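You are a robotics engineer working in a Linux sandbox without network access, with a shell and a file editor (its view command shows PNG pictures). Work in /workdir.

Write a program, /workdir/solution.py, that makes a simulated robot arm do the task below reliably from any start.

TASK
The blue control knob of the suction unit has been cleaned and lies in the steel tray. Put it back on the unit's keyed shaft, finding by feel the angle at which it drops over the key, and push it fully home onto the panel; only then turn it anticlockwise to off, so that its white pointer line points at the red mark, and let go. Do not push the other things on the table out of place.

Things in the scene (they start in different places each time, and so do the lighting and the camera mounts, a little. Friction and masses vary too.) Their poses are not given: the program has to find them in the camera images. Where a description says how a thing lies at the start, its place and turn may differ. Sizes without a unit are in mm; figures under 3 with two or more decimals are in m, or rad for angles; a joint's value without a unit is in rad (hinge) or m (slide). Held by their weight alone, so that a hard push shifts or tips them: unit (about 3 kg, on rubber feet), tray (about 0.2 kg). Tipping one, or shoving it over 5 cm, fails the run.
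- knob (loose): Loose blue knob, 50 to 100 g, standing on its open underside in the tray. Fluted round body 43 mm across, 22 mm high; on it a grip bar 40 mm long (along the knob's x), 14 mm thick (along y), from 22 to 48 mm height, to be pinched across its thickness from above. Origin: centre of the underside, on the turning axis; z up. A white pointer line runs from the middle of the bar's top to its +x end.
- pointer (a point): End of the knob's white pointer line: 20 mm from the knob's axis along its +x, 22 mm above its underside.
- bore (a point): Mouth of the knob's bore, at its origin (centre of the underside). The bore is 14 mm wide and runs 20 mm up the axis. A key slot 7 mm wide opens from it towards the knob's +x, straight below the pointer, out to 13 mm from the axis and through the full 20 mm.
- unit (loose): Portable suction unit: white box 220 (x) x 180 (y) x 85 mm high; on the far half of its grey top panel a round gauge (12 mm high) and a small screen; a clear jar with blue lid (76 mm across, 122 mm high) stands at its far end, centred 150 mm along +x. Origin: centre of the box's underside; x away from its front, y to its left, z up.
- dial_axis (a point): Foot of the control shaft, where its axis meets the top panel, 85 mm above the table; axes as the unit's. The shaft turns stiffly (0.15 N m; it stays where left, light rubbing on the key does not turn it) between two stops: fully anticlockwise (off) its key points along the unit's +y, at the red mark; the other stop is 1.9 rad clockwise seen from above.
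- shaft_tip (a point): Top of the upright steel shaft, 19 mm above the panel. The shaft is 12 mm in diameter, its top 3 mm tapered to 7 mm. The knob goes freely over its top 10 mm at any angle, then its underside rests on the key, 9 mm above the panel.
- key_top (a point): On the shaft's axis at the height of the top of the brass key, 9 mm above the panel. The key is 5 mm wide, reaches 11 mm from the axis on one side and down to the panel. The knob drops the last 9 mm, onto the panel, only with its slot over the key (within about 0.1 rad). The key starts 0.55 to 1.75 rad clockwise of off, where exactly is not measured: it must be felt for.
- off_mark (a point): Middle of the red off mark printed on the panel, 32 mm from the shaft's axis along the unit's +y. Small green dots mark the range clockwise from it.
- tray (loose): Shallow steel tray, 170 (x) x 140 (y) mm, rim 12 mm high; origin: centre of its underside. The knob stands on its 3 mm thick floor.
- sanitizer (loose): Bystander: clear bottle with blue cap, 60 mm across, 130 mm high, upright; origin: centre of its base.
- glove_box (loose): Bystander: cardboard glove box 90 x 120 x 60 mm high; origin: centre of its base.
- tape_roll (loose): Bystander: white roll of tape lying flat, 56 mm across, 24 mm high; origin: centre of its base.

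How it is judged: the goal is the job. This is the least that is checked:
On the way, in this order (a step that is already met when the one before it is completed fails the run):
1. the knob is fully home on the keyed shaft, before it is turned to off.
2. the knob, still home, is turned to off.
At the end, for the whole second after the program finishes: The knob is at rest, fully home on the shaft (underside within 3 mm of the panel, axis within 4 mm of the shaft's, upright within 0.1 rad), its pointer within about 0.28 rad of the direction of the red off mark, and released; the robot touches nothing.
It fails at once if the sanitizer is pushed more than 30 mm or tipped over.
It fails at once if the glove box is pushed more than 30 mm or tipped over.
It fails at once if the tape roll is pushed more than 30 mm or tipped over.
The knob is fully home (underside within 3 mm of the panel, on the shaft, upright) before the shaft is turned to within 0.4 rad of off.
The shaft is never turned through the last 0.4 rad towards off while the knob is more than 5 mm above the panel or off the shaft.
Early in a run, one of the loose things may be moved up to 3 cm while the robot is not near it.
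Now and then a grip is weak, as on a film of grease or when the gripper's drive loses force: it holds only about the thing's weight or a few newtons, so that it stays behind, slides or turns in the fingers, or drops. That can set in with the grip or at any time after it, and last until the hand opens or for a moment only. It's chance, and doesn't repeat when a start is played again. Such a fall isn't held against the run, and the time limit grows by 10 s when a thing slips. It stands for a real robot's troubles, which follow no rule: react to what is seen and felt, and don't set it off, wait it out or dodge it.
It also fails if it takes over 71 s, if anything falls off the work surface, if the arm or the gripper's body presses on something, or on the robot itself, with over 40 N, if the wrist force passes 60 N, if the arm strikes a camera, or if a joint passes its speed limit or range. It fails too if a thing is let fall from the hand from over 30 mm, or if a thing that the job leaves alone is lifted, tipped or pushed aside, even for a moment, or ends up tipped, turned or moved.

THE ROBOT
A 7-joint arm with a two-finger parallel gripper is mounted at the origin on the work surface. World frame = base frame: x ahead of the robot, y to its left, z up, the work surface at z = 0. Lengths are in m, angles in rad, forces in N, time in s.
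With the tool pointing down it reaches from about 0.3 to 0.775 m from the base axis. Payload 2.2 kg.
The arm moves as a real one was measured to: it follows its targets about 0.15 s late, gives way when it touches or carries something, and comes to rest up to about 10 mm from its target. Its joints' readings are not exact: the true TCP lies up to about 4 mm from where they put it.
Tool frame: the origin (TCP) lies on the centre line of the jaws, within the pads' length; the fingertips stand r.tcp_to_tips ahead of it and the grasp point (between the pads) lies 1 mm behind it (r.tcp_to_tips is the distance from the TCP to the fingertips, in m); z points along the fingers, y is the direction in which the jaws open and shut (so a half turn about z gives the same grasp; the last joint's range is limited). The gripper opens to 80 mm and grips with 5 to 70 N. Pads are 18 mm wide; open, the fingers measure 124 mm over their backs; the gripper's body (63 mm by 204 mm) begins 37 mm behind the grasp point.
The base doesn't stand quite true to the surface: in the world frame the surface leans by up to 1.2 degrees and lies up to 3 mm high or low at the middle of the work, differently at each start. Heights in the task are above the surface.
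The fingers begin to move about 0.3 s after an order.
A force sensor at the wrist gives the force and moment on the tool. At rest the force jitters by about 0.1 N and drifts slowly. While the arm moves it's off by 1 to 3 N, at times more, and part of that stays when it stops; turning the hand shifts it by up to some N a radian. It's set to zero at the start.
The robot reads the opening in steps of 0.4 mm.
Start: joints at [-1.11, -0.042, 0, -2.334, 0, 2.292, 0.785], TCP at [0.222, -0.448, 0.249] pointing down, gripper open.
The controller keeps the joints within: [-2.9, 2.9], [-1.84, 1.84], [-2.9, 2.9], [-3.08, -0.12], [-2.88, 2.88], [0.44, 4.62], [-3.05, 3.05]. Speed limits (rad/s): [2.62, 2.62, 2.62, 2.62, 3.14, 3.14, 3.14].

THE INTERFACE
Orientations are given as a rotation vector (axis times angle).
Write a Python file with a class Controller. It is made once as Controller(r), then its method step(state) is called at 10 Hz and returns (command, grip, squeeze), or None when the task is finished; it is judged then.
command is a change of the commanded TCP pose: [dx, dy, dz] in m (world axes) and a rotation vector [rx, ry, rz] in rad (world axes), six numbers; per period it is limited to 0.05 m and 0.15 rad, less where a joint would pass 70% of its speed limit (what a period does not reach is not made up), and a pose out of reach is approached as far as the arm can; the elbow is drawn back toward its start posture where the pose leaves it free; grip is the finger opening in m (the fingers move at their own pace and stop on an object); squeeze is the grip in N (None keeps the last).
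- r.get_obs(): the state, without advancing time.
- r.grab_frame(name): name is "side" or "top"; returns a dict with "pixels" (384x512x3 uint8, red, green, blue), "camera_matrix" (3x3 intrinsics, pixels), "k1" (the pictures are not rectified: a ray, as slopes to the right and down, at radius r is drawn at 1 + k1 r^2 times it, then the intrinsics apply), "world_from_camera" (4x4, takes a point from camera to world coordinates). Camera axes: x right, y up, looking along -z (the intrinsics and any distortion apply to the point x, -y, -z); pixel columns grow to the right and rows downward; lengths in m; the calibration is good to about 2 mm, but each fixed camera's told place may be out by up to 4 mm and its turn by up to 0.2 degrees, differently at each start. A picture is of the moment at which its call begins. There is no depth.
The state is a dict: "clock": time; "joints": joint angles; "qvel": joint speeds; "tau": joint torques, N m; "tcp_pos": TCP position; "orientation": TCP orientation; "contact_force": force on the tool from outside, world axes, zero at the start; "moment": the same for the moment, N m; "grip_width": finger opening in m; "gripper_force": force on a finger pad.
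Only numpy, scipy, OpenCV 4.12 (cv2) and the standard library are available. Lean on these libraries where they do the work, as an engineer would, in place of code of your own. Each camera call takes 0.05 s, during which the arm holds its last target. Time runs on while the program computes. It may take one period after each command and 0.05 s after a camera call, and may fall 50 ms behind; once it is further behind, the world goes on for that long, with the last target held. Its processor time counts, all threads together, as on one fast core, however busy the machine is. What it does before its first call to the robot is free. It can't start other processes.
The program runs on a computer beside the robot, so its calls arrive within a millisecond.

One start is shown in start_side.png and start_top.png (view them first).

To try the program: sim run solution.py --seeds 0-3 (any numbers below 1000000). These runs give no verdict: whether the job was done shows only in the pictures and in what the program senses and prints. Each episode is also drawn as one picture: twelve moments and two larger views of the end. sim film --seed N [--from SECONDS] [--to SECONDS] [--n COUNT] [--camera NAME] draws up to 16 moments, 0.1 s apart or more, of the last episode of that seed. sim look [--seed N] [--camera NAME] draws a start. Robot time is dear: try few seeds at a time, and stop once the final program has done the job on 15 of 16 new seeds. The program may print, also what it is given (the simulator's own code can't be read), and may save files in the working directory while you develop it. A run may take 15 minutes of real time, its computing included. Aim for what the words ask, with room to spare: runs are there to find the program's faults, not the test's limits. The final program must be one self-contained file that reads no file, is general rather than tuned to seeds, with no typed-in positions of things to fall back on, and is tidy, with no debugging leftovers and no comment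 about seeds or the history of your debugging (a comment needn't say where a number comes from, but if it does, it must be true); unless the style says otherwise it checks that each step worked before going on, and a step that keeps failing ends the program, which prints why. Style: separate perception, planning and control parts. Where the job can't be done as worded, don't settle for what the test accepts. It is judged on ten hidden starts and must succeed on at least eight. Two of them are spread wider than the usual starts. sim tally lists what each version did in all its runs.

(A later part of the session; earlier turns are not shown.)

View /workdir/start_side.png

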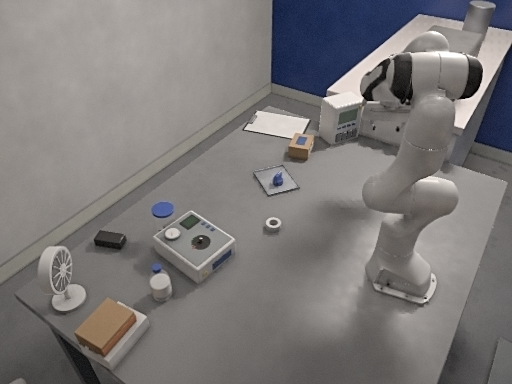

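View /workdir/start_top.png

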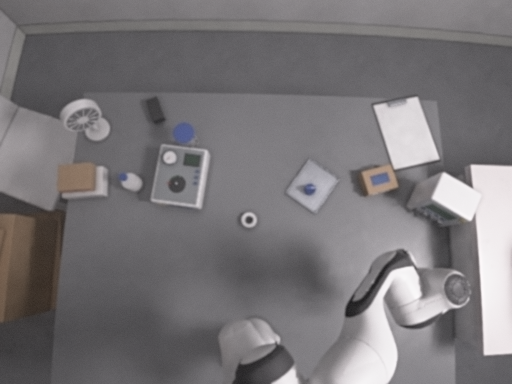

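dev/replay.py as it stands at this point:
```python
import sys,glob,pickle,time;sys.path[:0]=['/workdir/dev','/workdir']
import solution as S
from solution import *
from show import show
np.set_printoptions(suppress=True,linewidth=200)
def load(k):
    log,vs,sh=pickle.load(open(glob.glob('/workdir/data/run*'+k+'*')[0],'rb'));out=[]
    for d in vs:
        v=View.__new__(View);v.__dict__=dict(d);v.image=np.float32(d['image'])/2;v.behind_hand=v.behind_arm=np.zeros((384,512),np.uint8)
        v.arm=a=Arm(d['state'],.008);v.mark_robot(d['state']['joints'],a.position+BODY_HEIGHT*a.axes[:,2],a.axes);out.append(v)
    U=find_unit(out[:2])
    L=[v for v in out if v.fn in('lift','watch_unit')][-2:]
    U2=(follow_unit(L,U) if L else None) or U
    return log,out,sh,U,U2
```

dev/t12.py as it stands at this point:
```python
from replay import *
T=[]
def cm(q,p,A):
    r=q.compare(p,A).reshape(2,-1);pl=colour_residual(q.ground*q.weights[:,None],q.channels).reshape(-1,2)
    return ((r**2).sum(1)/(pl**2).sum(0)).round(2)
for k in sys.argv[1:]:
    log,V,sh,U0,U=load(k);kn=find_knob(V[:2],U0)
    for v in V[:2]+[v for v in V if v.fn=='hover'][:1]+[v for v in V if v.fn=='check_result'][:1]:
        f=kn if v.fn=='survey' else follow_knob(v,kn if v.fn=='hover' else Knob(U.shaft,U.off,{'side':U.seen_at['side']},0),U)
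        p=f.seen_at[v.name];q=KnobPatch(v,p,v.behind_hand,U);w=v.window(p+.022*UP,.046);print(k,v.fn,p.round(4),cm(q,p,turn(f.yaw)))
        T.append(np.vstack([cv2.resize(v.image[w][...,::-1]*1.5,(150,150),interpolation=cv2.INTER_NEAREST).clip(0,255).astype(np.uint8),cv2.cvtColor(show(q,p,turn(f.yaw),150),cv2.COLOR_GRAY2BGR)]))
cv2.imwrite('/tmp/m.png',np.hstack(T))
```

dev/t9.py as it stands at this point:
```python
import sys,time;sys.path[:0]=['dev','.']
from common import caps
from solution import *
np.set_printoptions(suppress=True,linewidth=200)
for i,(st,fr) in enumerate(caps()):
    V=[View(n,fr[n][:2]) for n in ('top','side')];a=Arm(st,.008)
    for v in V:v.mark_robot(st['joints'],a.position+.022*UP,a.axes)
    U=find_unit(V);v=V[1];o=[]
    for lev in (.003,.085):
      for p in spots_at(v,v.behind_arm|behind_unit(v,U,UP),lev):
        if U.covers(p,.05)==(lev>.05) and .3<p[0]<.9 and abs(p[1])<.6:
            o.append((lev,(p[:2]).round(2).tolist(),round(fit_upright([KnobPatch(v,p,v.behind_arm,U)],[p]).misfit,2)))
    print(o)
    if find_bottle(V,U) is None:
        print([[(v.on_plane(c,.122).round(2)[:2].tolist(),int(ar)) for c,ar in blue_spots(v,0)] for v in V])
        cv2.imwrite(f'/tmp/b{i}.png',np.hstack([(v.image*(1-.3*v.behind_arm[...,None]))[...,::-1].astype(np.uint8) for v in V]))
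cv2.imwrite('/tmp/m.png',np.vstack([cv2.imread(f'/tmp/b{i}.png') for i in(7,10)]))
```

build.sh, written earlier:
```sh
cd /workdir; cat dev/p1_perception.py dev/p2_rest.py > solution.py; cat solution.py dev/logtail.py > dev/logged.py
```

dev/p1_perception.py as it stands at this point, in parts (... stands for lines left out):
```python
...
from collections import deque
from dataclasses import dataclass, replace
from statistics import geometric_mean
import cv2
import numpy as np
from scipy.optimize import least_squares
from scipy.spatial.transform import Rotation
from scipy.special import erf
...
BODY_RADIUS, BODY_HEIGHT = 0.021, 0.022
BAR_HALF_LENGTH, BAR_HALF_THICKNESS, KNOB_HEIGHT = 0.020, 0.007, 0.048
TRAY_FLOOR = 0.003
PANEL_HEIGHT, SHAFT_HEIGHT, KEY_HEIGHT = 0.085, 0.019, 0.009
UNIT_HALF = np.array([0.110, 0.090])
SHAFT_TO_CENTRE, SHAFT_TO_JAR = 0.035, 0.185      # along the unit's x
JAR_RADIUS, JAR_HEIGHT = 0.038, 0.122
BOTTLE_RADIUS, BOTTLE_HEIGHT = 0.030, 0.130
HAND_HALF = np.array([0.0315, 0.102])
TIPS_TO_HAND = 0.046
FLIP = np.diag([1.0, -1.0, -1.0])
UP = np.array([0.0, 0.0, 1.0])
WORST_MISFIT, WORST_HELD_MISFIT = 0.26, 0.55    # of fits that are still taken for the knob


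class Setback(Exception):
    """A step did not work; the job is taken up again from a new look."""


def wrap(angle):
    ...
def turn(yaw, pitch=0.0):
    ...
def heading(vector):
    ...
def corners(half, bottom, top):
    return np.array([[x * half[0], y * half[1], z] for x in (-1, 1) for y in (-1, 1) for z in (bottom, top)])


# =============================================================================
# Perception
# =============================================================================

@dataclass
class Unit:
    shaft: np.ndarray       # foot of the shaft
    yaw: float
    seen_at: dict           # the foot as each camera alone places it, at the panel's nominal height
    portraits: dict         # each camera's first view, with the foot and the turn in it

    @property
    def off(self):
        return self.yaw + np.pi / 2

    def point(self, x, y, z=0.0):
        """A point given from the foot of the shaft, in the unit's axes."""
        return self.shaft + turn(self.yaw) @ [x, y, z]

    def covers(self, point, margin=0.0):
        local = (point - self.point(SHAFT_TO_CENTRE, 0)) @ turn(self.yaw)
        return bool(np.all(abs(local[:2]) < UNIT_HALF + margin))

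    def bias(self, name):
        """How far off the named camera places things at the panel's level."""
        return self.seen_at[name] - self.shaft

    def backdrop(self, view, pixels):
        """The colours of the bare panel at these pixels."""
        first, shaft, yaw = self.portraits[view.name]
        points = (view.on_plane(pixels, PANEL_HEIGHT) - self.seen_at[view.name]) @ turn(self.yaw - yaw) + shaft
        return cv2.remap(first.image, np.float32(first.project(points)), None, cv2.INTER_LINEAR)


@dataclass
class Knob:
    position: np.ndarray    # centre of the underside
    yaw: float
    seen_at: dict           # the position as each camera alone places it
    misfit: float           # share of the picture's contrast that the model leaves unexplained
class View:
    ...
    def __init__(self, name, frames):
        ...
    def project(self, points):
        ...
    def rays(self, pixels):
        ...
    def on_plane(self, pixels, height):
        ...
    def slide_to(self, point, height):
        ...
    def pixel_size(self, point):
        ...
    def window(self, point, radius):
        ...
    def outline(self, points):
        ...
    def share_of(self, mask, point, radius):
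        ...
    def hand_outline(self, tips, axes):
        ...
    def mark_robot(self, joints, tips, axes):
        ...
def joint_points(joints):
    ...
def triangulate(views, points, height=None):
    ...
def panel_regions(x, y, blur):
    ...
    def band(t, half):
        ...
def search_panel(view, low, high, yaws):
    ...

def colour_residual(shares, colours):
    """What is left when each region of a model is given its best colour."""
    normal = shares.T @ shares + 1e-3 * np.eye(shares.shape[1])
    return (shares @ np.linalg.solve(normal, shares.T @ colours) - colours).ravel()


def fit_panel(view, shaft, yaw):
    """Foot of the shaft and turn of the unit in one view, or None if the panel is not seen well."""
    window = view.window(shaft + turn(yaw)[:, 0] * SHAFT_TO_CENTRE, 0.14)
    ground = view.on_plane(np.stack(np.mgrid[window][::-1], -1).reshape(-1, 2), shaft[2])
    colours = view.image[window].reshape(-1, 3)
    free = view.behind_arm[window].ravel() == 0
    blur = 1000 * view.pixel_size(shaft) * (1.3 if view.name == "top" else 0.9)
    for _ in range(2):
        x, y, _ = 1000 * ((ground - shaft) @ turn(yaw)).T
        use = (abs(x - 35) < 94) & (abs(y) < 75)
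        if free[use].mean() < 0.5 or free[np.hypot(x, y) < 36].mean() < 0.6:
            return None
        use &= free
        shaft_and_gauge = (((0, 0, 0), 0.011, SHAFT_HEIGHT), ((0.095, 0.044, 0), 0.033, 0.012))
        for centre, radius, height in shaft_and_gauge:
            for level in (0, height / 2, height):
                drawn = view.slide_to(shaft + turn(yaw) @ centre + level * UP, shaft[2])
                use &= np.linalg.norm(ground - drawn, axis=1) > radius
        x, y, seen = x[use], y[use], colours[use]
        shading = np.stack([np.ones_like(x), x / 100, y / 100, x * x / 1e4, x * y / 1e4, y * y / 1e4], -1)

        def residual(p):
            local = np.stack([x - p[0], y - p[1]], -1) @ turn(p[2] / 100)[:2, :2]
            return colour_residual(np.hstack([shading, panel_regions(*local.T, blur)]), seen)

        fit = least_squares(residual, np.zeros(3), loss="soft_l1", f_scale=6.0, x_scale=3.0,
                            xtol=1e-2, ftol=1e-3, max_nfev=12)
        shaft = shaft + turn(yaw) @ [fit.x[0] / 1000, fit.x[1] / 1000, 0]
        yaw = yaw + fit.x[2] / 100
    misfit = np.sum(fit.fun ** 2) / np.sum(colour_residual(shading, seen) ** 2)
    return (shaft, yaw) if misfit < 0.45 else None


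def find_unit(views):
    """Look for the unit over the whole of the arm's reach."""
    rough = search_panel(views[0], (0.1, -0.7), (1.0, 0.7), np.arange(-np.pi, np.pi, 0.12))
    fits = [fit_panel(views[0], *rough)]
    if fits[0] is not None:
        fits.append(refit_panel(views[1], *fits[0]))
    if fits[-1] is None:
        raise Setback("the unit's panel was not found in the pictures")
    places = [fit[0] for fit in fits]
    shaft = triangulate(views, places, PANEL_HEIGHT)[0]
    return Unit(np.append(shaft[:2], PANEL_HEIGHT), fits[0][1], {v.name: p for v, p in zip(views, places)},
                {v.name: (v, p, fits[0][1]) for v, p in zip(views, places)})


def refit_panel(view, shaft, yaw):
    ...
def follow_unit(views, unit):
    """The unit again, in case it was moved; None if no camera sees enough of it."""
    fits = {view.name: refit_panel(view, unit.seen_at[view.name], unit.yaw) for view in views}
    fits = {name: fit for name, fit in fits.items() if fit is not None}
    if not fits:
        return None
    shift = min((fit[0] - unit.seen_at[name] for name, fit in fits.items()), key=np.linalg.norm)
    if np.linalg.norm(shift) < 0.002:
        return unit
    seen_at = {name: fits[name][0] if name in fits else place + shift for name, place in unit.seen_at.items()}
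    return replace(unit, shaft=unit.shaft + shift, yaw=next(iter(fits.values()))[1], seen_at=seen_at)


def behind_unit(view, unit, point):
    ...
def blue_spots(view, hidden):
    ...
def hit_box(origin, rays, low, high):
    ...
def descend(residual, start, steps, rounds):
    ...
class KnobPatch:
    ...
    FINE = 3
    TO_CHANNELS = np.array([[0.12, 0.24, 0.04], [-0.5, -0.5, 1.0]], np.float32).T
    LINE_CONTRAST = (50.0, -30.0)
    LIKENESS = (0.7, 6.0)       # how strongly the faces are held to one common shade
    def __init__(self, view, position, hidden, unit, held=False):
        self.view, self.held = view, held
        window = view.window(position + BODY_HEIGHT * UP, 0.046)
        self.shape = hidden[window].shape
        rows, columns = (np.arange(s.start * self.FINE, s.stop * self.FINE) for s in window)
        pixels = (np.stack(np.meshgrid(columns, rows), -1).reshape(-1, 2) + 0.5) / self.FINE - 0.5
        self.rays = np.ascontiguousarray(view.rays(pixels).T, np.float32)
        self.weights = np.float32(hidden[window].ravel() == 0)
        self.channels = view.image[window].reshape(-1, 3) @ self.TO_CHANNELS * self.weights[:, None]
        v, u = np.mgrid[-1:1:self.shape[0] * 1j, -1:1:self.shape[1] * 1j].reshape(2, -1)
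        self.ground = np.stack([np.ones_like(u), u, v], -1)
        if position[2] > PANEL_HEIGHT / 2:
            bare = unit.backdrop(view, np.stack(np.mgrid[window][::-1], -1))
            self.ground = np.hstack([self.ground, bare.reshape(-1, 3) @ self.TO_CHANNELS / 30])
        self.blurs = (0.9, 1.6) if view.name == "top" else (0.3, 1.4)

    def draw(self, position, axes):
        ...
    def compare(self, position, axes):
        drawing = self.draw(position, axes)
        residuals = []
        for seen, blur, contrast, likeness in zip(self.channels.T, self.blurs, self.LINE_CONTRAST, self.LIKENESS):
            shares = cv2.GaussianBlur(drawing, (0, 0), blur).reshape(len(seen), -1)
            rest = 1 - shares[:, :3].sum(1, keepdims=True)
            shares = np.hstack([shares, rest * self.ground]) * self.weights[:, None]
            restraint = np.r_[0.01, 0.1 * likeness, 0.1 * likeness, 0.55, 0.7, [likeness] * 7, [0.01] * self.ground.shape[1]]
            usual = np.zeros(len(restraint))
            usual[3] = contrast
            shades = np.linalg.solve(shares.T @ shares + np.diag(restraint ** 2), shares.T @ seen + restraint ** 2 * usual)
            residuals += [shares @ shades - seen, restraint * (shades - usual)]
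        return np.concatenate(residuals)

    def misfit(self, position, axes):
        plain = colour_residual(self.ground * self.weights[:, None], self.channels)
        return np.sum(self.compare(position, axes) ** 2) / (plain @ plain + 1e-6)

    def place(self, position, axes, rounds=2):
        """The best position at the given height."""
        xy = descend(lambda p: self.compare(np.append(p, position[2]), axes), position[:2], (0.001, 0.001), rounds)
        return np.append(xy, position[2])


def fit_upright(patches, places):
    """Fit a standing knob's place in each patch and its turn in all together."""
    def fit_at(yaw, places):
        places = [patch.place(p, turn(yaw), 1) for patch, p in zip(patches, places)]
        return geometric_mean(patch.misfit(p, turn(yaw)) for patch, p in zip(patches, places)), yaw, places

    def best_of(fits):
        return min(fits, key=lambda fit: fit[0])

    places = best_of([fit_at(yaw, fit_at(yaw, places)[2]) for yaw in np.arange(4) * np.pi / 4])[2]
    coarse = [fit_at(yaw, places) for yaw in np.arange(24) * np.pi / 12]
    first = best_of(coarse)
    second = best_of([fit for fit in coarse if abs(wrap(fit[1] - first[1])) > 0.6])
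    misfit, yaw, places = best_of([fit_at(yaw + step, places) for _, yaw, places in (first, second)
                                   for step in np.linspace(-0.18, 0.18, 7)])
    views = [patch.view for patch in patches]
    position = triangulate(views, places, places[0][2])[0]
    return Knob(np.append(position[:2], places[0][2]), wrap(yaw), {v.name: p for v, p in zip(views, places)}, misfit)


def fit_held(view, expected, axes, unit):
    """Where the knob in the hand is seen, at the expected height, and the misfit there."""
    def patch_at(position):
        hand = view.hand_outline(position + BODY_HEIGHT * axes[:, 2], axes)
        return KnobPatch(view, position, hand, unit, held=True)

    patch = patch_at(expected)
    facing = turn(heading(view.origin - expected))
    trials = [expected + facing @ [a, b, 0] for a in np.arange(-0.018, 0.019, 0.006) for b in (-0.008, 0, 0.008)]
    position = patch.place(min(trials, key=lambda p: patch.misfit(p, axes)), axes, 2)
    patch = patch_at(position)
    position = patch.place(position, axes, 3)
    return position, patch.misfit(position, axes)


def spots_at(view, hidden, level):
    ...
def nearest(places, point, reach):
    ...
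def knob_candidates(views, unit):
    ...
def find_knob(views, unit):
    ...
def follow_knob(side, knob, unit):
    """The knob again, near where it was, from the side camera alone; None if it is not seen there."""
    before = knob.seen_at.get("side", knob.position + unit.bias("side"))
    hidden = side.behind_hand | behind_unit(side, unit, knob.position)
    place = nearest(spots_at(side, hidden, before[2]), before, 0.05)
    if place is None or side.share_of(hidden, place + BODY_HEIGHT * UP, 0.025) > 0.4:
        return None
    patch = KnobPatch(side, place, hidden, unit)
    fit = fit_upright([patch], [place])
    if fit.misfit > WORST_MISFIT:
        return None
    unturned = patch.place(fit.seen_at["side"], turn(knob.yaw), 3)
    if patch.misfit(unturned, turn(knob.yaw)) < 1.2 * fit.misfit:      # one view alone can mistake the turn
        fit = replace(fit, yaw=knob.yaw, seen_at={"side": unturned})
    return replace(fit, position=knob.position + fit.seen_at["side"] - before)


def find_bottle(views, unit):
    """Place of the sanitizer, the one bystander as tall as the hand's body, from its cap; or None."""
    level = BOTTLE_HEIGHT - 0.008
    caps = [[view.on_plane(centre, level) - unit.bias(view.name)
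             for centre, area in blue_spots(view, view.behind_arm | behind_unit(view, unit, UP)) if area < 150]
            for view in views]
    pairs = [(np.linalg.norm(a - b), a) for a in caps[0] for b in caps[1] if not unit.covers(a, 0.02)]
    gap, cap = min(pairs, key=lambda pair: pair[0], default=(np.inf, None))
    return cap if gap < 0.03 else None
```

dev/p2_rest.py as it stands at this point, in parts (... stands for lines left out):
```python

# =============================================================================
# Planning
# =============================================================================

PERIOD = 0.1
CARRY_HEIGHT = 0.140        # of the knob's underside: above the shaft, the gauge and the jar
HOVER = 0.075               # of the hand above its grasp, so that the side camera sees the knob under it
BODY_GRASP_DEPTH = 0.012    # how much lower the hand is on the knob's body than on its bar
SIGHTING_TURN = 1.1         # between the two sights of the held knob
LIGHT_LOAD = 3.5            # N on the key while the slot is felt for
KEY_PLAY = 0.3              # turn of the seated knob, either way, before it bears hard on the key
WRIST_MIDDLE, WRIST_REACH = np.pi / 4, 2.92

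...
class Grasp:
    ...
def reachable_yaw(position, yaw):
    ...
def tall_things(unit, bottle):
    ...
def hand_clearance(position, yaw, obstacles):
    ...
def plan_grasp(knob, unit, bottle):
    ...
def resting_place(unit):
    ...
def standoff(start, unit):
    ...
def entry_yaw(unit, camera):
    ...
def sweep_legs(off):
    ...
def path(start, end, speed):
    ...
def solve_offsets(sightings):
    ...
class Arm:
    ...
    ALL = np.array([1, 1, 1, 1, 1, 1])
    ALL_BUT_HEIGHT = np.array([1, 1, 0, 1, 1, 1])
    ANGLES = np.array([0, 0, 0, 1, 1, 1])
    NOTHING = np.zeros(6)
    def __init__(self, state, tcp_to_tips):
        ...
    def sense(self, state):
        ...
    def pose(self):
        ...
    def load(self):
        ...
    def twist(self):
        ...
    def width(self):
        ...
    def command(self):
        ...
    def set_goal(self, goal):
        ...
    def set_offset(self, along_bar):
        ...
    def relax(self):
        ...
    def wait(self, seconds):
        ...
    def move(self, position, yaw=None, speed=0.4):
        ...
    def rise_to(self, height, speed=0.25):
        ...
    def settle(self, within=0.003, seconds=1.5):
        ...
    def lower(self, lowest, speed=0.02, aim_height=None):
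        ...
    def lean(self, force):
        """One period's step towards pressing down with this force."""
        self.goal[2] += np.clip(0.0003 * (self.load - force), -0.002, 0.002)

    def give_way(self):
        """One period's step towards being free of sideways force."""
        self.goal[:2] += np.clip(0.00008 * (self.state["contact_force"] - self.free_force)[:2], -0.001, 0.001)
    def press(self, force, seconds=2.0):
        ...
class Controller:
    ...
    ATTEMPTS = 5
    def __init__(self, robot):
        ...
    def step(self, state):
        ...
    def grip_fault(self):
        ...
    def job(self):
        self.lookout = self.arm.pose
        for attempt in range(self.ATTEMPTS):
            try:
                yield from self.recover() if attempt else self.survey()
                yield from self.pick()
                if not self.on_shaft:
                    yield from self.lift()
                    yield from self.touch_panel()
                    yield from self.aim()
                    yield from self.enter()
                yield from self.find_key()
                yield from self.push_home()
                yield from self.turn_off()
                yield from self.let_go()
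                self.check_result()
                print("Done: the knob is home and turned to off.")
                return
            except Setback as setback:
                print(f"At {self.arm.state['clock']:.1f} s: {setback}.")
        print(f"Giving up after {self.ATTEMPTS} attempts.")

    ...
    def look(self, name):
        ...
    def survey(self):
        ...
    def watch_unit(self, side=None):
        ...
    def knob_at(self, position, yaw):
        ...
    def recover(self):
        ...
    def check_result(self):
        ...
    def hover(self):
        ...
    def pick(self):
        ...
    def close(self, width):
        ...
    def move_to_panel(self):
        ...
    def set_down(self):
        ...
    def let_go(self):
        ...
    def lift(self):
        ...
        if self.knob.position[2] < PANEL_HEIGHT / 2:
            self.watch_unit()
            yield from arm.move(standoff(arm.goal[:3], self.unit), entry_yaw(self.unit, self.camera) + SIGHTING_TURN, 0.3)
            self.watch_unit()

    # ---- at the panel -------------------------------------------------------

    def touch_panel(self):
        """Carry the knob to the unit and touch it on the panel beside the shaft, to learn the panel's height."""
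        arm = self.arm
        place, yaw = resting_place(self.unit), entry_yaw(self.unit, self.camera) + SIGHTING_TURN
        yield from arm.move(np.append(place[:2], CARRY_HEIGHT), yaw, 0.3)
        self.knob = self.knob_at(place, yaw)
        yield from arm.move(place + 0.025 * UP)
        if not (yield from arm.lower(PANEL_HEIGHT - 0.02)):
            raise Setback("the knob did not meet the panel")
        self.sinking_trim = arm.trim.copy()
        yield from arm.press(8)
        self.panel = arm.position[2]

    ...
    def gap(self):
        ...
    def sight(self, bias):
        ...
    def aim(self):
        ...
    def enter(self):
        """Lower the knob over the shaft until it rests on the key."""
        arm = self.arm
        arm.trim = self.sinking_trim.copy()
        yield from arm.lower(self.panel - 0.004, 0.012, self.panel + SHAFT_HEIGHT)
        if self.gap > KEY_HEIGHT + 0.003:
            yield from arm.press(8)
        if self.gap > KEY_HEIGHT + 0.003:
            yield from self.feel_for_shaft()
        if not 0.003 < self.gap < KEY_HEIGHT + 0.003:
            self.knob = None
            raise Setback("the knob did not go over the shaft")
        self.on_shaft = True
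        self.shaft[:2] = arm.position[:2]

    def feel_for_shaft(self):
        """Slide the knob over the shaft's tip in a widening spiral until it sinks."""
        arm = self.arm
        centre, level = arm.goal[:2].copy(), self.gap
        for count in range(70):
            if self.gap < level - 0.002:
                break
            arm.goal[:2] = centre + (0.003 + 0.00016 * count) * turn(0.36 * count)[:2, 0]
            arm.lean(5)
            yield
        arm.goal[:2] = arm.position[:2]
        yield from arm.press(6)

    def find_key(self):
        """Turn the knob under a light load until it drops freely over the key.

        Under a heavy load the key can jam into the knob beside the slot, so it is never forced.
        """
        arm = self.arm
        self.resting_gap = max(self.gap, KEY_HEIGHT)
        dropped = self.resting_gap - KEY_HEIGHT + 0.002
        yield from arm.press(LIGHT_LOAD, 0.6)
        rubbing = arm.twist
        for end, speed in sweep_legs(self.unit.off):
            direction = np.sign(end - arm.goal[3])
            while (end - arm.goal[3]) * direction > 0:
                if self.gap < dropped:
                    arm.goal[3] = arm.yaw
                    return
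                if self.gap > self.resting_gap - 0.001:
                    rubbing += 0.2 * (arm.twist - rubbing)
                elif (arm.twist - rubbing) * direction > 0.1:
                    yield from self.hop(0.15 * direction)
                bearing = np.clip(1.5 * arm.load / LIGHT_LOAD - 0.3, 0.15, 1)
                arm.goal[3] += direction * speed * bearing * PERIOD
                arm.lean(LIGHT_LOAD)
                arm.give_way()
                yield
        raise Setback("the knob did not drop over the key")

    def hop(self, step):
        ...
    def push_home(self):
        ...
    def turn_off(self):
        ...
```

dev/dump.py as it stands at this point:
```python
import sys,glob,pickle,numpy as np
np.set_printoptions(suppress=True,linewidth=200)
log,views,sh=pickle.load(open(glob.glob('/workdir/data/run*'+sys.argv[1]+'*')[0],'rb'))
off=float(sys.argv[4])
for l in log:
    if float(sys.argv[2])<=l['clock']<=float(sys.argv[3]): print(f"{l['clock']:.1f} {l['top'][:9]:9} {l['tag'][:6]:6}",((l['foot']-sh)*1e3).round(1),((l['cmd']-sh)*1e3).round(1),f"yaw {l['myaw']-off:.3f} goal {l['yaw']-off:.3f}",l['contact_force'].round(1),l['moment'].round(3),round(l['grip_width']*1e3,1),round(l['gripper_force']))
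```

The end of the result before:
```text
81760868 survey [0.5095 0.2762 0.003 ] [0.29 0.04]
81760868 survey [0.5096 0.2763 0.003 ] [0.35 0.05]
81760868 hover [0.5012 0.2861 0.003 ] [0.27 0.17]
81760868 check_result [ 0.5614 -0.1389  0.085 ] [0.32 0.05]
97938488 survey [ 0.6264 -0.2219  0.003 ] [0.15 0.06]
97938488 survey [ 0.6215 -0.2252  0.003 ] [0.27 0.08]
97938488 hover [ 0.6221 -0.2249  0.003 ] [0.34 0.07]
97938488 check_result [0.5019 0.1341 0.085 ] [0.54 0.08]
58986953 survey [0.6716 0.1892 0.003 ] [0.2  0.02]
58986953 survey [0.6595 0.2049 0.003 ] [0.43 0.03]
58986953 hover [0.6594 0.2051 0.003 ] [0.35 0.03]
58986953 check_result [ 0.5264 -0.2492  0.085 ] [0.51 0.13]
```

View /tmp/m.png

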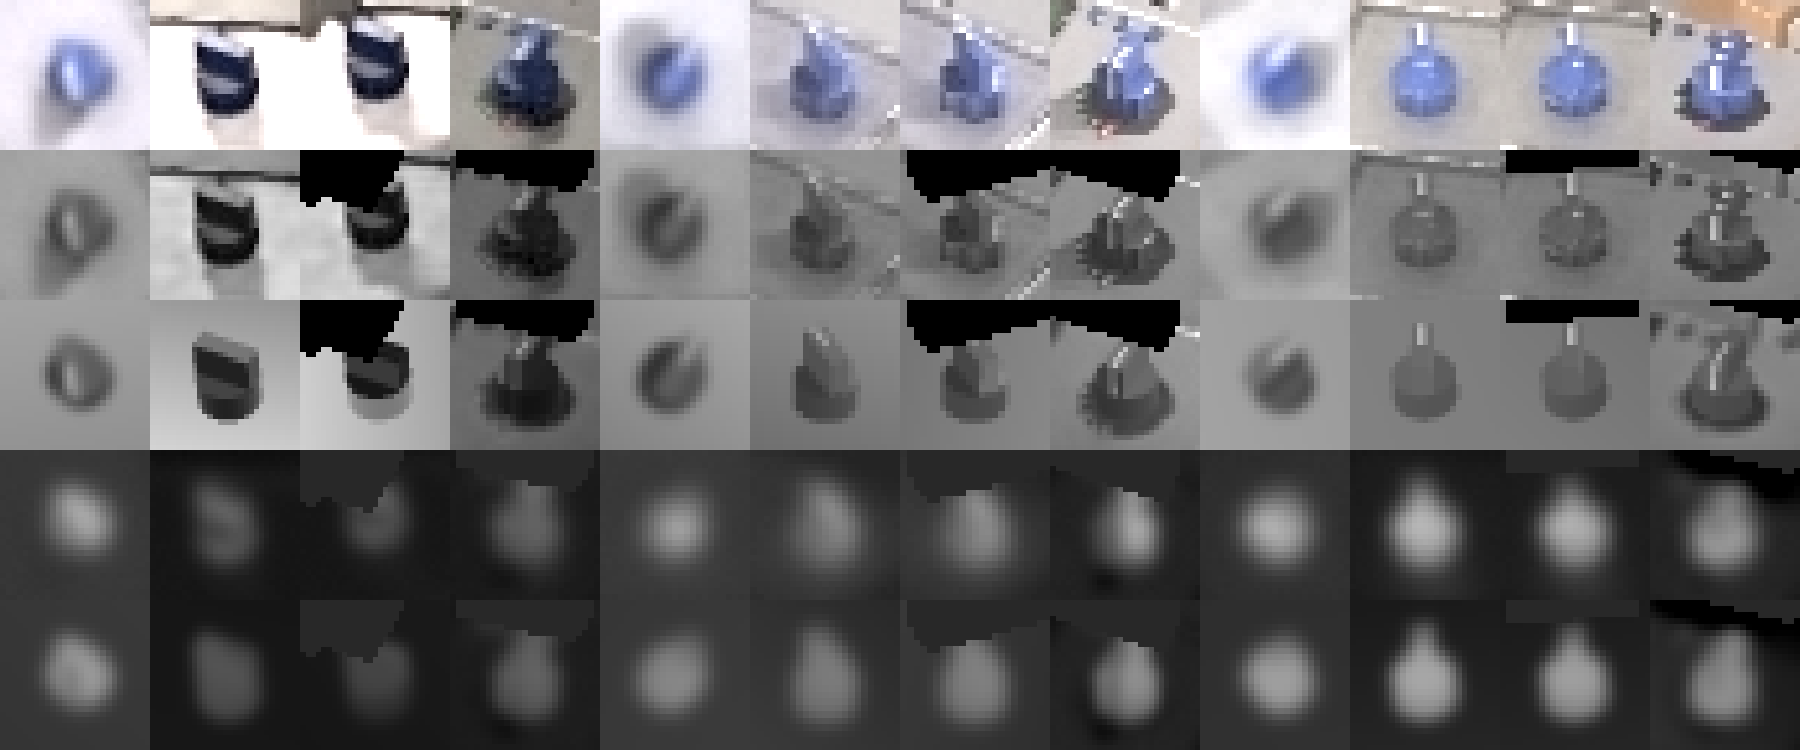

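```bash
cd /workdir; python3 - <<'E'
s=open('dev/p1_perception.py').read()
i=s.index("def fit_panel(");j=s.index("def find_unit(")
s=s[:i]+'''def fit_panel(view, shaft, yaw):
    """Foot of the shaft and turn of the unit in one view, or None if the panel is not seen well.

    The whole panel gives the turn. The foot is then taken from the dial's disc alone, as the
    surface's lean and the raised screen shift the far parts in a slanting view.
    """
    window = view.window(shaft + turn(yaw)[:, 0] * SHAFT_TO_CENTRE, 0.14)
    ground = view.on_plane(np.stack(np.mgrid[window][::-1], -1).reshape(-1, 2), shaft[2])
    colours = view.image[window].reshape(-1, 3)
    free = view.behind_arm[window].ravel() == 0
    blur = 1000 * view.pixel_size(shaft) * (1.3 if view.name == "top" else 0.9)
    for whole in (True, True, False):
        x, y, _ = 1000 * ((ground - shaft) @ turn(yaw)).T
        use = (abs(x - 35) < 94) & (abs(y) < 75) if whole else np.hypot(x, y) < 44
        if not use.any() or free[use].mean() < (0.5 if whole else 0.75):
            return None
        use &= free
        shaft_and_gauge = (((0, 0, 0), 0.011, SHAFT_HEIGHT), ((0.095, 0.044, 0), 0.033, 0.012))
        for centre, radius, height in shaft_and_gauge:
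            for level in (0, height / 2, height):
                drawn = view.slide_to(shaft + turn(yaw) @ centre + level * UP, shaft[2])
                use &= np.linalg.norm(ground - drawn, axis=1) > radius
        x, y, seen = x[use], y[use], colours[use]
        shading = np.stack([np.ones_like(x), x, y] + ([x * x / 100, x * y / 100, y * y / 100] if whole else []), -1)

        def residual(p):
            local = np.stack([x - p[0], y - p[1]], -1) @ turn(whole * p[2] / 100)[:2, :2]
            return colour_residual(np.hstack([shading, panel_regions(*local.T, blur)]), seen)

        fit = least_squares(residual, np.zeros(3), loss="soft_l1", f_scale=6.0, x_scale=3.0,
                            xtol=1e-2, ftol=1e-3, max_nfev=12)
        shaft = shaft + turn(yaw) @ [fit.x[0] / 1000, fit.x[1] / 1000, 0]
        if whole:
            yaw = yaw + fit.x[2] / 100
            misfit = np.sum(fit.fun ** 2) / np.sum(colour_residual(shading, seen) ** 2)
    return (shaft, yaw) if misfit < 0.55 else None


'''+s[j:]
s=s.replace('''    return replace(unit, shaft=unit.shaft + shift, yaw=next(iter(fits.values()))[1], seen_at=seen_at)''','''    yaw = next(iter(fits.values()))[1]
    return replace(unit, shaft=unit.shaft + shift, yaw=yaw if abs(yaw - unit.yaw) > 0.04 else unit.yaw, seen_at=seen_at)''')
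s=s.replace('''        self.blurs = (0.9''','''        self.contrasts = np.sum(colour_residual(self.ground * self.weights[:, None], self.channels).reshape(-1, 2) ** 2, 0) + 1e-6
        self.gains = np.array([min(1, np.sqrt(self.contrasts[1] / self.contrasts[0])), 1])  # glare and shadow must not rule
        self.blurs = (0.9''')
i=s.index("            residuals += [shares @ shades");j=s.index("    def place(self")
s=s[:i]+'''            residuals.append(np.r_[shares @ shades - seen, restraint * (shades - usual)])
        return (self.gains[:, None] * residuals).ravel()

    def misfit(self, position, axes):
        return np.sum(self.compare(position, axes) ** 2) / (self.gains ** 2 @ self.contrasts)

    def colour_misfit(self, position, axes):
        """The misfit in blueness alone, which shadows hardly touch."""
        return np.sum(self.compare(position, axes).reshape(2, -1)[1] ** 2) / self.contrasts[1]

'''+s[j:]
s=s.replace("    views = [patch.view for patch in patches]\n","    misfit = max(patch.colour_misfit(p, turn(yaw)) for patch, p in zip(patches, places))\n    views = [patch.view for patch in patches]\n").replace("    misfit, yaw, places = best_of([fit_at(yaw + step, places) for _, yaw, places in (first, second)\n                                   for","    _, yaw, places = best_of([fit_at(yaw + step, places) for _, yaw, places in (first, second)\n                              for")
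s=s.replace("    return position, patch.misfit(position, axes)","    return position, patch.colour_misfit(position, axes)")
s=s.replace("share of the picture's contrast that","share of the picture's blueness that")
i=s.index("    patch = KnobPatch(side, place, hidden, unit)");j=s.index("def find_bottle")
s=s[:i]+'''    patch = KnobPatch(side, place, hidden, unit)
    fit = fit_upright([patch], [place])
    seen = fit.seen_at["side"]
    best = patch.misfit(seen, turn(fit.yaw))
    for start in (seen, before):        # one view alone can mislead, so an equally good unchanged knob is preferred
        unturned = patch.place(start, turn(knob.yaw), 3)
        if patch.misfit(unturned, turn(knob.yaw)) < 1.2 * best:
            fit = Knob(unturned, knob.yaw, {"side": unturned}, patch.colour_misfit(unturned, turn(knob.yaw)))
    if fit.misfit > WORST_MISFIT:
        return None
    return replace(fit, position=knob.position + fit.seen_at["side"] - before)


'''+s[j:]
open('dev/p1_perception.py','w').write(s)
s=open('dev/p2_rest.py').read()
s=s.replace("HOVER = 0.075 ","HOVER = 0.095 ")
s=s.replace('''        """One period's step towards pressing down with this force."""
        self.goal[2] += np.clip(0.0003 * (self.load - force), -0.002, 0.002)

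    def give_way(self):
        """One period's step towards being free of sideways force."""
''','''        """One period's step towards pressing down with this force, free of sideways force."""
        self.goal[2] += np.clip(0.0003 * (self.load - force), -0.002, 0.002)
''')
import re
s=re.sub(r" *arm.give_way\(\)\n","",s)
i=s.index("        centre, level = arm.goal[:2].copy()");j=s.index("    def find_key")
s=s[:i]+'''        centre, level = arm.goal[:2].copy(), self.gap
        start = heading(self.camera[:2] - centre) - 1.0
        arm.corrected = arm.ALL_BUT_HEIGHT
        for angle in np.arange(0, 4 * np.pi, 0.22):
            if self.gap < level - 0.0012:
                break
            arm.lean(4)
            arm.goal[:2] = centre + (0.0035 + 0.004 * angle / (2 * np.pi)) * turn(start + angle)[:2, 0]
            yield
        arm.corrected = arm.NOTHING
        arm.goal[:2] = arm.position[:2]
        yield from arm.press(5, 3.0)

'''+s[j:]
s=s.replace("            yield from arm.press(8)\n        if self.gap > KEY_HEIGHT + 0.003:\n","            yield from arm.press(6)\n        if self.gap > KEY_HEIGHT + 0.003:\n")
open('dev/p2_rest.py','w').write(s)
E
sh dev/build.sh
cat > dev/aimeval.py <<'E'
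from replay import *
import os
E=[]
for f in sorted(glob.glob('/workdir/data/run*')):
    k=f[-12:-4];log,V,sh,U0,U=load(k)
    G=[v for v in V if v.fn=='sight']
    for a,b in list(zip(G[::2],G[1::2])):
        t=a.state['clock'];panel=[l for l in log if l['top']=='touch_panel' and l['clock']<t][-1]['foot'][2]
        L=[l for l in log if l['clock']>t and l['top'] in('find_key','recover')]
        if not L or L[0]['top']!='find_key': continue
        bias=U.bias('side');sg=[];ms=[]
        for v in (a,b):
            e=v.arm.position+(PANEL_HEIGHT-panel)*UP
            p,m=fit_held(v,e+bias,v.arm.axes,U);bias=p-e;sg.append((bias,v.arm.axes));ms.append(round(m,2))
        bias,al,res=solve_offsets(sg);arm=Arm(L[0],.008);true=arm.position+arm.axes[:,0]*al
        # circle through the hand's path while turning gives the true offset along the bar
        P=[Arm(l,.008) for l in log if l['top']=='turn_off' and l['clock']>t]
        az=turn(heading(a.origin-U.shaft));e=((true-(U.seen_at['side']-bias))@az*1e3)[:2];E.append(e)
        print(k,e.round(1),ms,'along',round(al*1e3,1),'res',round(res*1e3,1))
print(np.mean(E,0).round(2),np.std(E,0).round(2),np.linalg.norm(E,axis=1).max().round(1))
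E
python3 dev/aimeval.py; python3 dev/t12.py 81760868;  python3 dev/t9.py 2>&1 | head -14
```

```text
85687399 [-0.7 -0.3] [np.float64(0.07), np.float64(0.04)] along 0.0 res 0.0
85759321 [-1.3 -1. ] [np.float64(0.1), np.float64(0.05)] along -1.4 res 0.3
88100318 [-0.7  0.4] [np.float64(0.07), np.float64(0.06)] along 2.3 res 1.3
94891902 [-0.9 -0.4] [np.float64(0.05), np.float64(0.03)] along -0.0 res 0.0
97938488 [0.1 1. ] [np.float64(0.05), np.float64(0.04)] along 2.0 res 0.5
58986953 [-0.2 -1. ] [np.float64(0.09), np.float64(0.08)] along 0.2 res 0.7
34339131 [-0.2 -0.6] [np.float64(0.06), np.float64(0.03)] along -4.0 res 0.6
38457750 [-0.7  0.7] [np.float64(0.07), np.float64(0.05)] along -1.4 res 0.7
80677278 [0.5 0.7] [np.float64(0.07), np.float64(0.04)] along -3.0 res 0.5
47793421 [-0.8  0.1] [np.float64(0.06), np.float64(0.04)] along -4.6 res 1.0
81760868 [0.1 0.1] [np.float64(0.12), np.float64(0.05)] along -5.2 res 1.0
[-0.43 -0.03] [0.52 0.67] 1.7
81760868 survey [0.5095 0.2762 0.003 ] [0.29 0.04]
81760868 survey [0.5112 0.2748 0.003 ] [0.04 0.04]
81760868 hover [0.5128 0.2746 0.003 ] [0.02 0.03]
81760868 check_result [ 0.5617 -0.1393  0.085 ] [0.34 0.05]
[(0.003, [0.57, -0.47], np.float64(0.37)), (0.003, [0.55, -0.3], np.float64(0.71)), (0.003, [0.5, 0.34], np.float64(0.02)), (0.003, [0.63, 0.44], np.float64(0.18)), (0.085, [0.5, -0.21], np.float64(54951849.39))]
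[(0.003, [0.64, -0.6], np.float64(0.19)), (0.003, [0.68, -0.11], np.float64(0.03)), (0.003, [0.57, 0.44], np.float64(0.43)), (0.003, [0.57, 0.56], np.float64(0.86))]
[(0.003, [0.65, -0.59], np.float64(0.24)), (0.003, [0.61, 0.17], np.float64(0.04)), (0.003, [0.61, 0.45], np.float64(0.33)), (0.003, [0.6, 0.57], np.float64(0.82))]
[(0.003, [0.62, 0.13], np.float64(0.03)), (0.003, [0.6, 0.42], np.float64(0.48)), (0.003, [0.58, 0.52], np.float64(0.87)), (0.003, [0.59, 0.57], np.float64(0.89))]
[(0.003, [0.58, -0.48], np.float64(0.31)), (0.003, [0.52, -0.07], np.float64(0.03)), (0.003, [0.7, 0.41], np.float64(0.19))]
[(0.003, [0.64, -0.52], np.float64(0.33)), (0.003, [0.55, -0.25], np.float64(0.03)), (0.003, [0.7, 0.43], np.float64(0.2)), (0.085, [0.43, 0.35], np.float64(826159463.81))]
[(0.003, [0.66, -0.51], np.float64(0.29)), (0.003, [0.62, -0.18], np.float64(0.03)), (0.085, [0.44, 0.31], np.float64(370869506.17))]
[(0.003, [0.62, -0.22], np.float64(0.08)), (0.003, [0.56, 0.44], np.float64(0.32)), (0.003, [0.56, 0.56], np.float64(0.86))]
[(0.003, [0.63, -0.5], np.float64(0.41)), (0.003, [0.66, 0.21], np.float64(0.03)), (0.003, [0.66, 0.4], np.float64(0.17)), (0.085, [0.57, -0.39], np.float64(2783941231.42))]
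[(0.003, [0.67, -0.59], np.float64(0.23)), (0.003, [0.63, 0.22], np.float64(0.03)), (0.003, [0.61, 0.44], np.float64(0.54)), (0.003, [0.53, 0.45], np.float64(0.75)), (0.003, [0.59, 0.55], np.float64(0.84))]
[(0.003, [0.54, 0.31], np.float64(0.05)), (0.003, [0.67, 0.48], np.float64(0.42)), (0.003, [0.62, 0.58], np.float64(0.81)), (0.085, [0.36, -0.1], np.float64(25937645.66))]
[(0.003, [0.5, -0.52], np.float64(0.33)), (0.003, [0.51, -0.27], np.float64(0.02)), (0.003, [0.68, 0.42], np.float64(0.2)), (0.085, [0.41, 0.18], np.float64(263615531.35))]
[(0.003, [0.6, -0.48], np.float64(0.27)), (0.003, [0.56, -0.11], np.float64(0.04)), (0.003, [0.67, 0.4], np.float64(0.2)), (0.085, [0.51, -0.03], np.float64(232493169.16))]
[(0.003, [0.66, 0.1], np.float64(0.02)), (0.003, [0.53, 0.44], np.float64(0.44))]
```

```bash
cd /workdir; sed -i 's/= 0.26, 0.55/= 0.2, 0.3/' dev/p1_perception.py; python3 dev/dump.py 38457750 8.2 9.7 0 | cut -c1-150; python3 dev/dump.py 19300162 8.3 9.5 0 | cut -c1-150; sim film --seed 11 --from 8.9 --to 10.2 --n 12 --camera side
```

```text
8.2 pick      wait   [ -15.  -417.1  -73.7] [ -14.  -417.6  -80.5] yaw 3.129 goal 3.142 [-2.   1.   4.4] [-0.158  0.319 -0.04 ] 23.1 2
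8.3 pick      wait   [ -14.6 -417.3  -73.7] [ -14.  -417.6  -80.5] yaw 3.131 goal 3.142 [-1.4  1.2  4.2] [-0.034  0.231 -0.028] 23.1 2
8.4 pick      wait   [ -14.4 -417.4  -73.8] [ -14.  -417.6  -80.5] yaw 3.132 goal 3.142 [-1.7  1.2  4.8] [-0.037  0.269 -0.032] 23.1 2
8.6 pick      wait   [ -14.3 -417.5  -73.7] [ -14.  -417.6  -80.5] yaw 3.132 goal 3.142 [-1.6  1.5  5.1] [-0.039  0.285 -0.032] 23.1 2
8.7 pick      wait   [ -13.9 -418.4  -73.8] [ -14.  -417.6  -80.5] yaw 3.132 goal 3.142 [-0.7 -0.2  4.2] [-0.339  0.06  -0.018] 17.0 2
8.8 pick      close  [ -13.5 -419.   -73.8] [ -14.  -417.6  -80.5] yaw 3.132 goal 3.142 [-1.4  0.8  5.3] [-0.192  0.265 -0.024] 13.6 50
8.8 lift      move   [ -13.5 -418.9  -73.8] [ -13.5 -418.9  -71.1] yaw 3.132 goal 3.132 [-2.5  0.8  6.3] [-0.165  0.402 -0.039] 13.6 50
8.9 lift      move   [ -13.2 -418.9  -73.7] [ -13.5 -418.9  -62.9] yaw 3.132 goal 3.132 [-1.3  0.7  3.5] [-0.145  0.168 -0.012] 14.0 8
9.1 lift      move   [ -12.1 -419.2  -73. ] [ -13.5 -418.9  -49.3] yaw 3.129 goal 3.132 [-1.5  1.2 -0.4] [-0.018  0.071 -0.015] 14.0 5
9.2 lift      move   [  -8.9 -420.8  -70.4] [ -13.5 -418.9  -30.2] yaw 3.126 goal 3.132 [-0.2  0.1 -1.1] [-0.038  0.048 -0.01 ] 14.0 5
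9.2 lift      move   [  -4.9 -423.3  -63.1] [ -13.5 -418.9   -5.6] yaw 3.124 goal 3.132 [-0.9 -0.3 -1.9] [-0.027  0.045 -0.013] 14.0 5
9.3 lift      move   [  -1.7 -425.9  -48.3] [ -13.5 -418.9   18.9] yaw 3.124 goal 3.132 [-0.7  2.  -2.9] [-0.024  0.066 -0.012] 13.6 5
9.4 recover   wait   [   0.8 -428.2  -25.1] [   0.8 -428.2  -25.1] yaw 3.124 goal 3.124 [ 0.2  1.5 -0.1] [-0.047  0.043 -0.017] 1.9 0
9.6 recover   wait   [   1.9 -429.4    2.7] [   0.8 -428.2  -25.1] yaw 3.123 goal 3.124 [0.1 0.5 2.2] [-0.05   0.054 -0.01 ] 0.4 0
9.7 recover   wait   [   1.4 -428.5   10.5] [   0.8 -428.2  -25.1] yaw 3.122 goal 3.124 [1.3 1.  4.1] [-0.067 -0.108 -0.036] 0.4 0
8.3 pick      wait   [ 21.  398.6 -71.6] [ 22.1 398.6 -81.6] yaw 2.498 goal 2.498 [-0.8 -2.   6. ] [-0.142  0.328  0.049] 23.1 3
8.4 pick      wait   [ 21.  398.6 -71.5] [ 22.1 398.6 -81.6] yaw 2.498 goal 2.498 [-1.  -1.9  6.2] [-0.162  0.375  0.06 ] 23.1 3
8.5 pick      wait   [ 22.1 399.6 -71.6] [ 22.1 398.6 -81.6] yaw 2.498 goal 2.498 [-0.2 -2.6  7.6] [-0.451  0.168  0.074] 17.0 4
8.6 pick      close  [ 22.5 399.4 -71.6] [ 22.1 398.6 -81.6] yaw 2.498 goal 2.498 [-0.5 -1.6  7.4] [-0.095  0.299  0.066] 13.6 50
8.7 lift      move   [ 22.5 399.4 -71.6] [ 22.5 399.4 -68.9] yaw 2.498 goal 2.498 [ 0.2 -1.7  7. ] [-0.097  0.169  0.062] 14.0 24
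8.8 lift      move   [ 22.7 399.3 -71.5] [ 22.5 399.4 -60.9] yaw 2.498 goal 2.498 [ 0.6 -1.5  4.3] [-0.15   0.074  0.047] 14.0 3
8.9 lift      move   [ 23.9 399.4 -70.7] [ 22.5 399.4 -47.6] yaw 2.497 goal 2.498 [ 0.5 -1.8 -0.5] [-0.205  0.071  0.037] 14.0 1
9.0 lift      move   [ 27.2 400.7 -67.9] [ 22.5 399.4 -29. ] yaw 2.497 goal 2.498 [ 0.6 -1.9 -0.8] [-0.181  0.034  0.036] 14.0 2
9.1 lift      move   [ 31.5 402.2 -60.4] [ 22.5 399.4  -5.1] yaw 2.497 goal 2.498 [ 0.1 -0.7 -0.5] [-0.189  0.021  0.037] 14.0 2
9.2 lift      move   [ 35.1 402.9 -45.6] [ 22.5 399.4  18.9] yaw 2.497 goal 2.498 [-0.1 -1.5 -1.8] [-0.189  0.057  0.041] 14.0 2
9.3 recover   wait   [ 38.  403.2 -22.7] [ 38.  403.2 -22.7] yaw 2.497 goal 2.497 [ 1.  -1.  -0.5] [-0.163  0.013  0.038] 1.9 0
9.4 recover   wait   [ 39.2 403.2   4.4] [ 38.  403.2 -22.7] yaw 2.496 goal 2.497 [ 0.7 -1.   1.7] [-0.17   0.005  0.043] 0.4 0
picture: /workdir/pics/part_0_11.png
```

```bash
cd /workdir; sh dev/build.sh
cat > dev/f_drop.py <<'E'

_L=Controller
class Controller(_L):
    t0=None
    def step(s,st):
        out=super().step(st)
        if out is None: return None
        if s.t0 is None and s.held_width and s.arm.position[2]>.13 and abs(s.arm.position[1]-s.knob.position[1])>.07: s.t0=st['clock'];print('DROP',s.t0,s.arm.position)
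        if s.t0 is not None and st['clock']<s.t0+.15: return out[0],.016,out[2]
        return out
E
cat > dev/f_body.py <<'E'

_hc=hand_clearance
def plan_grasp(knob,unit,bottle):
    yaw=reachable_yaw(knob.position,knob.yaw)
    return Grasp(yaw,True) if knob.position[2]>.04 else Grasp(reachable_yaw(knob.position,knob.yaw+.9),False)
_so=solve_offsets
def solve_offsets(s):
    b,a,r=_so(s);return b+[.004,.004,0],a,r
E
for t in drop body; do cat dev/logged.py dev/f_$t.py > dev/x_$t.py; done
sim run dev/x_drop.py --seeds 15-17 > /tmp/o1.txt & sim run dev/x_body.py --seeds 18 > /tmp/o2.txt; wait; cat /tmp/o1.txt /tmp/o2.txt | grep -v -e fit_held -e survey
```

```text
seed 15: ran (57.2 s, 3.0 s of it while the program computed)
  peaks (forces smoothed over 0.04 s; joint_speed as a share of its limit): {'wrist_N': 12.77, 'joint_speed': 0.6}
  printed:
        find_unit [0.6197 0.1271 0.085 ] -0.27
        find_knob [ 0.58  -0.138  0.003] yaw -0.85 misfit 0.05 ['top', 'side']
    0.7 pick yaw-off -2.41
        follow_unit [0. 0. 0.]
        follow_knob [ 0.58  -0.138  0.003] yaw -0.85 misfit 0.03 ['side']
    7.2 lift yaw-off -2.15
        follow_unit [19.7 14.7  0. ]
        follow_unit [0. 0. 0.]
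    11.7 touch_panel yaw-off 1.48
    DROP 12.4583 [ 0.5959117  -0.05064807  0.1394706 ]
    At 13.1 s: the knob slipped out of the fingers.
    13.1 recover yaw-off 1.51
        follow_knob None
        follow_unit [0. 0. 0.]
        find_knob [0.5052 0.1797 0.003 ] yaw -2.56 misfit 0.17 ['top', 'side']
    18.6 pick yaw-off 0.39
        follow_unit None
        follow_knob [0.5052 0.1797 0.003 ] yaw -2.56 misfit 0.15 ['side']
    At 26.5 s: the fingers closed to 31 mm, not on the knob.
    26.5 recover yaw-off -1.62
        follow_knob None
        follow_unit [0. 0. 0.]
        find_knob [0.5146 0.1779 0.003 ] yaw -2.82 misfit 0.19 ['top', 'side']
    32.8 pick yaw-off -1.61
        follow_unit None
        follow_knob [0.5146 0.1779 0.003 ] yaw -2.82 misfit 0.17 ['side']
    At 40.7 s: the fingers closed to 52 mm, not on the knob.
    40.7 recover yaw-off -1.65
        follow_knob [0.5154 0.1802 0.003 ] yaw -2.82 misfit 0.16 ['side']
    42.5 pick yaw-off -1.65
        follow_unit None
        follow_knob [0.5157 0.1828 0.003 ] yaw -2.82 misfit 0.17 ['side']
    At 48.3 s: the fingers closed to 52 mm, not on the knob.
    48.3 recover yaw-off -1.62
        follow_knob [0.517  0.1819 0.003 ] yaw -2.82 misfit 0.17 ['side']
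    50.1 pick yaw-off -1.62
        follow_unit None
        follow_knob [0.517  0.1819 0.003 ] yaw -2.82 misfit 0.19 ['side']
    At 55.9 s: the fingers closed to 52 mm, not on the knob.
    Giving up after 5 attempts.
    55.9 end yaw-off -1.62
    89103633.pkl
seed 16: ran (28.02 s, 7.12 s of it while the program computed)
  peaks (forces smoothed over 0.04 s; joint_speed as a share of its limit): {'wrist_N': 9.27, 'joint_speed': 0.26}
  printed:
        find_unit [ 0.666  -0.1307  0.085 ] -0.09
        find_knob [0.518  0.2473 0.003 ] yaw 2.62 misfit 0.03 ['top', 'side']
    0.7 pick yaw-off -2.59
        follow_unit [ -6.9 -17.5   0. ]
        follow_knob [0.5179 0.2473 0.003 ] yaw 2.62 misfit 0.04 ['side']
    8.6 lift yaw-off 1.13
        follow_unit [0. 0. 0.]
    DROP 10.475 [0.55221576 0.16271184 0.13619008]
        follow_unit [0. 0. 0.]
    10.9 touch_panel yaw-off 1.11
    At 11.2 s: the knob slipped out of the fingers.
    11.2 recover yaw-off 1.11
        follow_knob None
        follow_unit [0. 0. 0.]
        find_knob [ 0.5663 -0.071   0.003 ] yaw -1.97 misfit 0.09 ['top', 'side']
    At 17.6 s: there is no room for the hand round the knob.
        follow_unit [0. 0. 0.]
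        find_knob [ 0.5667 -0.0709  0.003 ] yaw -1.95 misfit 0.09 ['top', 'side']
    At 20.6 s: there is no room for the hand round the knob.
        follow_unit [0. 0. 0.]
        find_knob [ 0.5664 -0.071   0.003 ] yaw -1.97 misfit 0.09 ['top', 'side']
    At 23.7 s: there is no room for the hand round the knob.
        follow_unit [0. 0. 0.]
        find_knob [ 0.5663 -0.0705  0.003 ] yaw -1.83 misfit 0.09 ['top', 'side']
    At 26.7 s: there is no room for the hand round the knob.
    Giving up after 5 attempts.
    26.7 end yaw-off 0.21
    34198861.pkl
seed 17: ran (42.58 s, 2.38 s of it while the program computed)
  peaks (forces smoothed over 0.04 s; joint_speed as a share of its limit): {'wrist_N': 13.81, 'joint_speed': 0.54}
  printed:
        find_unit [0.6035 0.1123 0.085 ] -0.08
        find_knob [ 0.6607 -0.2432  0.003 ] yaw -2.21 misfit 0.03 ['top', 'side']
    0.7 pick yaw-off -2.60
        follow_unit [0. 0. 0.]
        follow_knob [ 0.6601 -0.243   0.003 ] yaw -2.21 misfit 0.03 ['side']
    7.1 lift yaw-off -3.71
        follow_unit [  0.4 -16.7   0. ]
    DROP 11.5333 [ 0.64957634 -0.17276401  0.13992031]
    At 12.1 s: the knob slipped out of the fingers.
    12.1 recover yaw-off 0.87
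        follow_knob None
        follow_unit [0. 0. 0.]
        find_knob [ 0.5726 -0.1478  0.003 ] yaw -2.88 misfit 0.10 ['top', 'side']
    17.0 pick yaw-off 0.21
        follow_unit [0. 0. 0.]
        follow_knob [ 0.5726 -0.1478  0.003 ] yaw -2.88 misfit 0.11 ['side']
    At 23.0 s: the fingers closed to 2 mm, not on the knob.
    23.0 recover yaw-off 1.91
        follow_knob [ 0.5726 -0.1478  0.003 ] yaw -2.88 misfit 0.11 ['side']
    24.8 pick yaw-off 1.89
        follow_unit [0. 0. 0.]
        follow_knob [ 0.5726 -0.1478  0.003 ] yaw -2.88 misfit 0.11 ['side']
    At 29.2 s: the fingers closed to 1 mm, not on the knob.
    29.2 recover yaw-off 1.91
        follow_knob [ 0.5726 -0.1478  0.003 ] yaw -2.88 misfit 0.11 ['side']
    31.0 pick yaw-off 1.92
        follow_unit [0. 0. 0.]
        follow_knob [ 0.5726 -0.1478  0.003 ] yaw -2.88 misfit 0.11 ['side']
    At 35.2 s: the fingers closed to 1 mm, not on the knob.
    35.2 recover yaw-off 1.91
        follow_knob [ 0.5726 -0.1478  0.003 ] yaw -2.88 misfit 0.11 ['side']
    37.0 pick yaw-off 1.91
        follow_unit [0. 0. 0.]
        follow_knob [ 0.5726 -0.1478  0.003 ] yaw -2.88 misfit 0.11 ['side']
    At 41.3 s: the fingers closed to 1 mm, not on the knob.
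    Giving up after 5 attempts.
    41.3 end yaw-off 1.91
    66786857.pkl
seed 15 drawn, picture: /workdir/pics/film_37_15.png
seed 16 drawn, picture: /workdir/pics/film_37_16.png
seed 17 drawn, picture: /workdir/pics/film_37_17.png
3 run
seed 18: ran (37.39 s, 2.49 s of it while the program computed)
  peaks (forces smoothed over 0.04 s; joint_speed as a share of its limit): {'wrist_N': 3.18, 'joint_speed': 0.45}
  printed:
        find_unit [ 0.5597 -0.1487  0.085 ] -0.25
        find_knob [0.6318 0.2151 0.003 ] yaw -2.82 misfit 0.02 ['top', 'side']
    0.9 pick yaw-off -2.43
        follow_unit [ 3.4 29.1  0. ]
        follow_knob [0.6318 0.215  0.003 ] yaw -2.82 misfit 0.02 ['side']
    At 8.4 s: the fingers closed to 36 mm, not on the knob.
    8.4 recover yaw-off -3.13
        follow_knob [0.6326 0.2165 0.003 ] yaw -2.82 misfit 0.03 ['side']
    10.2 pick yaw-off -3.13
        follow_unit [0. 0. 0.]
        follow_knob [0.6339 0.2165 0.003 ] yaw -2.82 misfit 0.03 ['side']
    At 15.3 s: the fingers closed to 39 mm, not on the knob.
    15.3 recover yaw-off -3.13
        follow_knob [0.6355 0.2163 0.003 ] yaw -2.82 misfit 0.02 ['side']
    17.1 pick yaw-off -3.13
        follow_unit [0. 0. 0.]
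        follow_knob [0.6367 0.2161 0.003 ] yaw -2.82 misfit 0.03 ['side']
    At 22.4 s: the fingers closed to 39 mm, not on the knob.
    22.4 recover yaw-off -3.13
        follow_knob [0.6409 0.2154 0.003 ] yaw -2.82 misfit 0.02 ['side']
    24.1 pick yaw-off -3.13
        follow_unit [0. 0. 0.]
        follow_knob [0.6413 0.2153 0.003 ] yaw -2.82 misfit 0.02 ['side']
    At 29.2 s: the fingers closed to 38 mm, not on the knob.
    29.2 recover yaw-off -3.14
        follow_knob [0.6458 0.2131 0.003 ] yaw -2.82 misfit 0.02 ['side']
    31.0 pick yaw-off -3.14
        follow_unit [0. 0. 0.]
        follow_knob [0.6468 0.2124 0.003 ] yaw -2.82 misfit 0.02 ['side']
    At 36.1 s: the fingers closed to 36 mm, not on the knob.
    Giving up after 5 attempts.
    36.1 end yaw-off -3.14
    91219878.pkl
seed 18 drawn, picture: /workdir/pics/film_34_18.png
1 run
```

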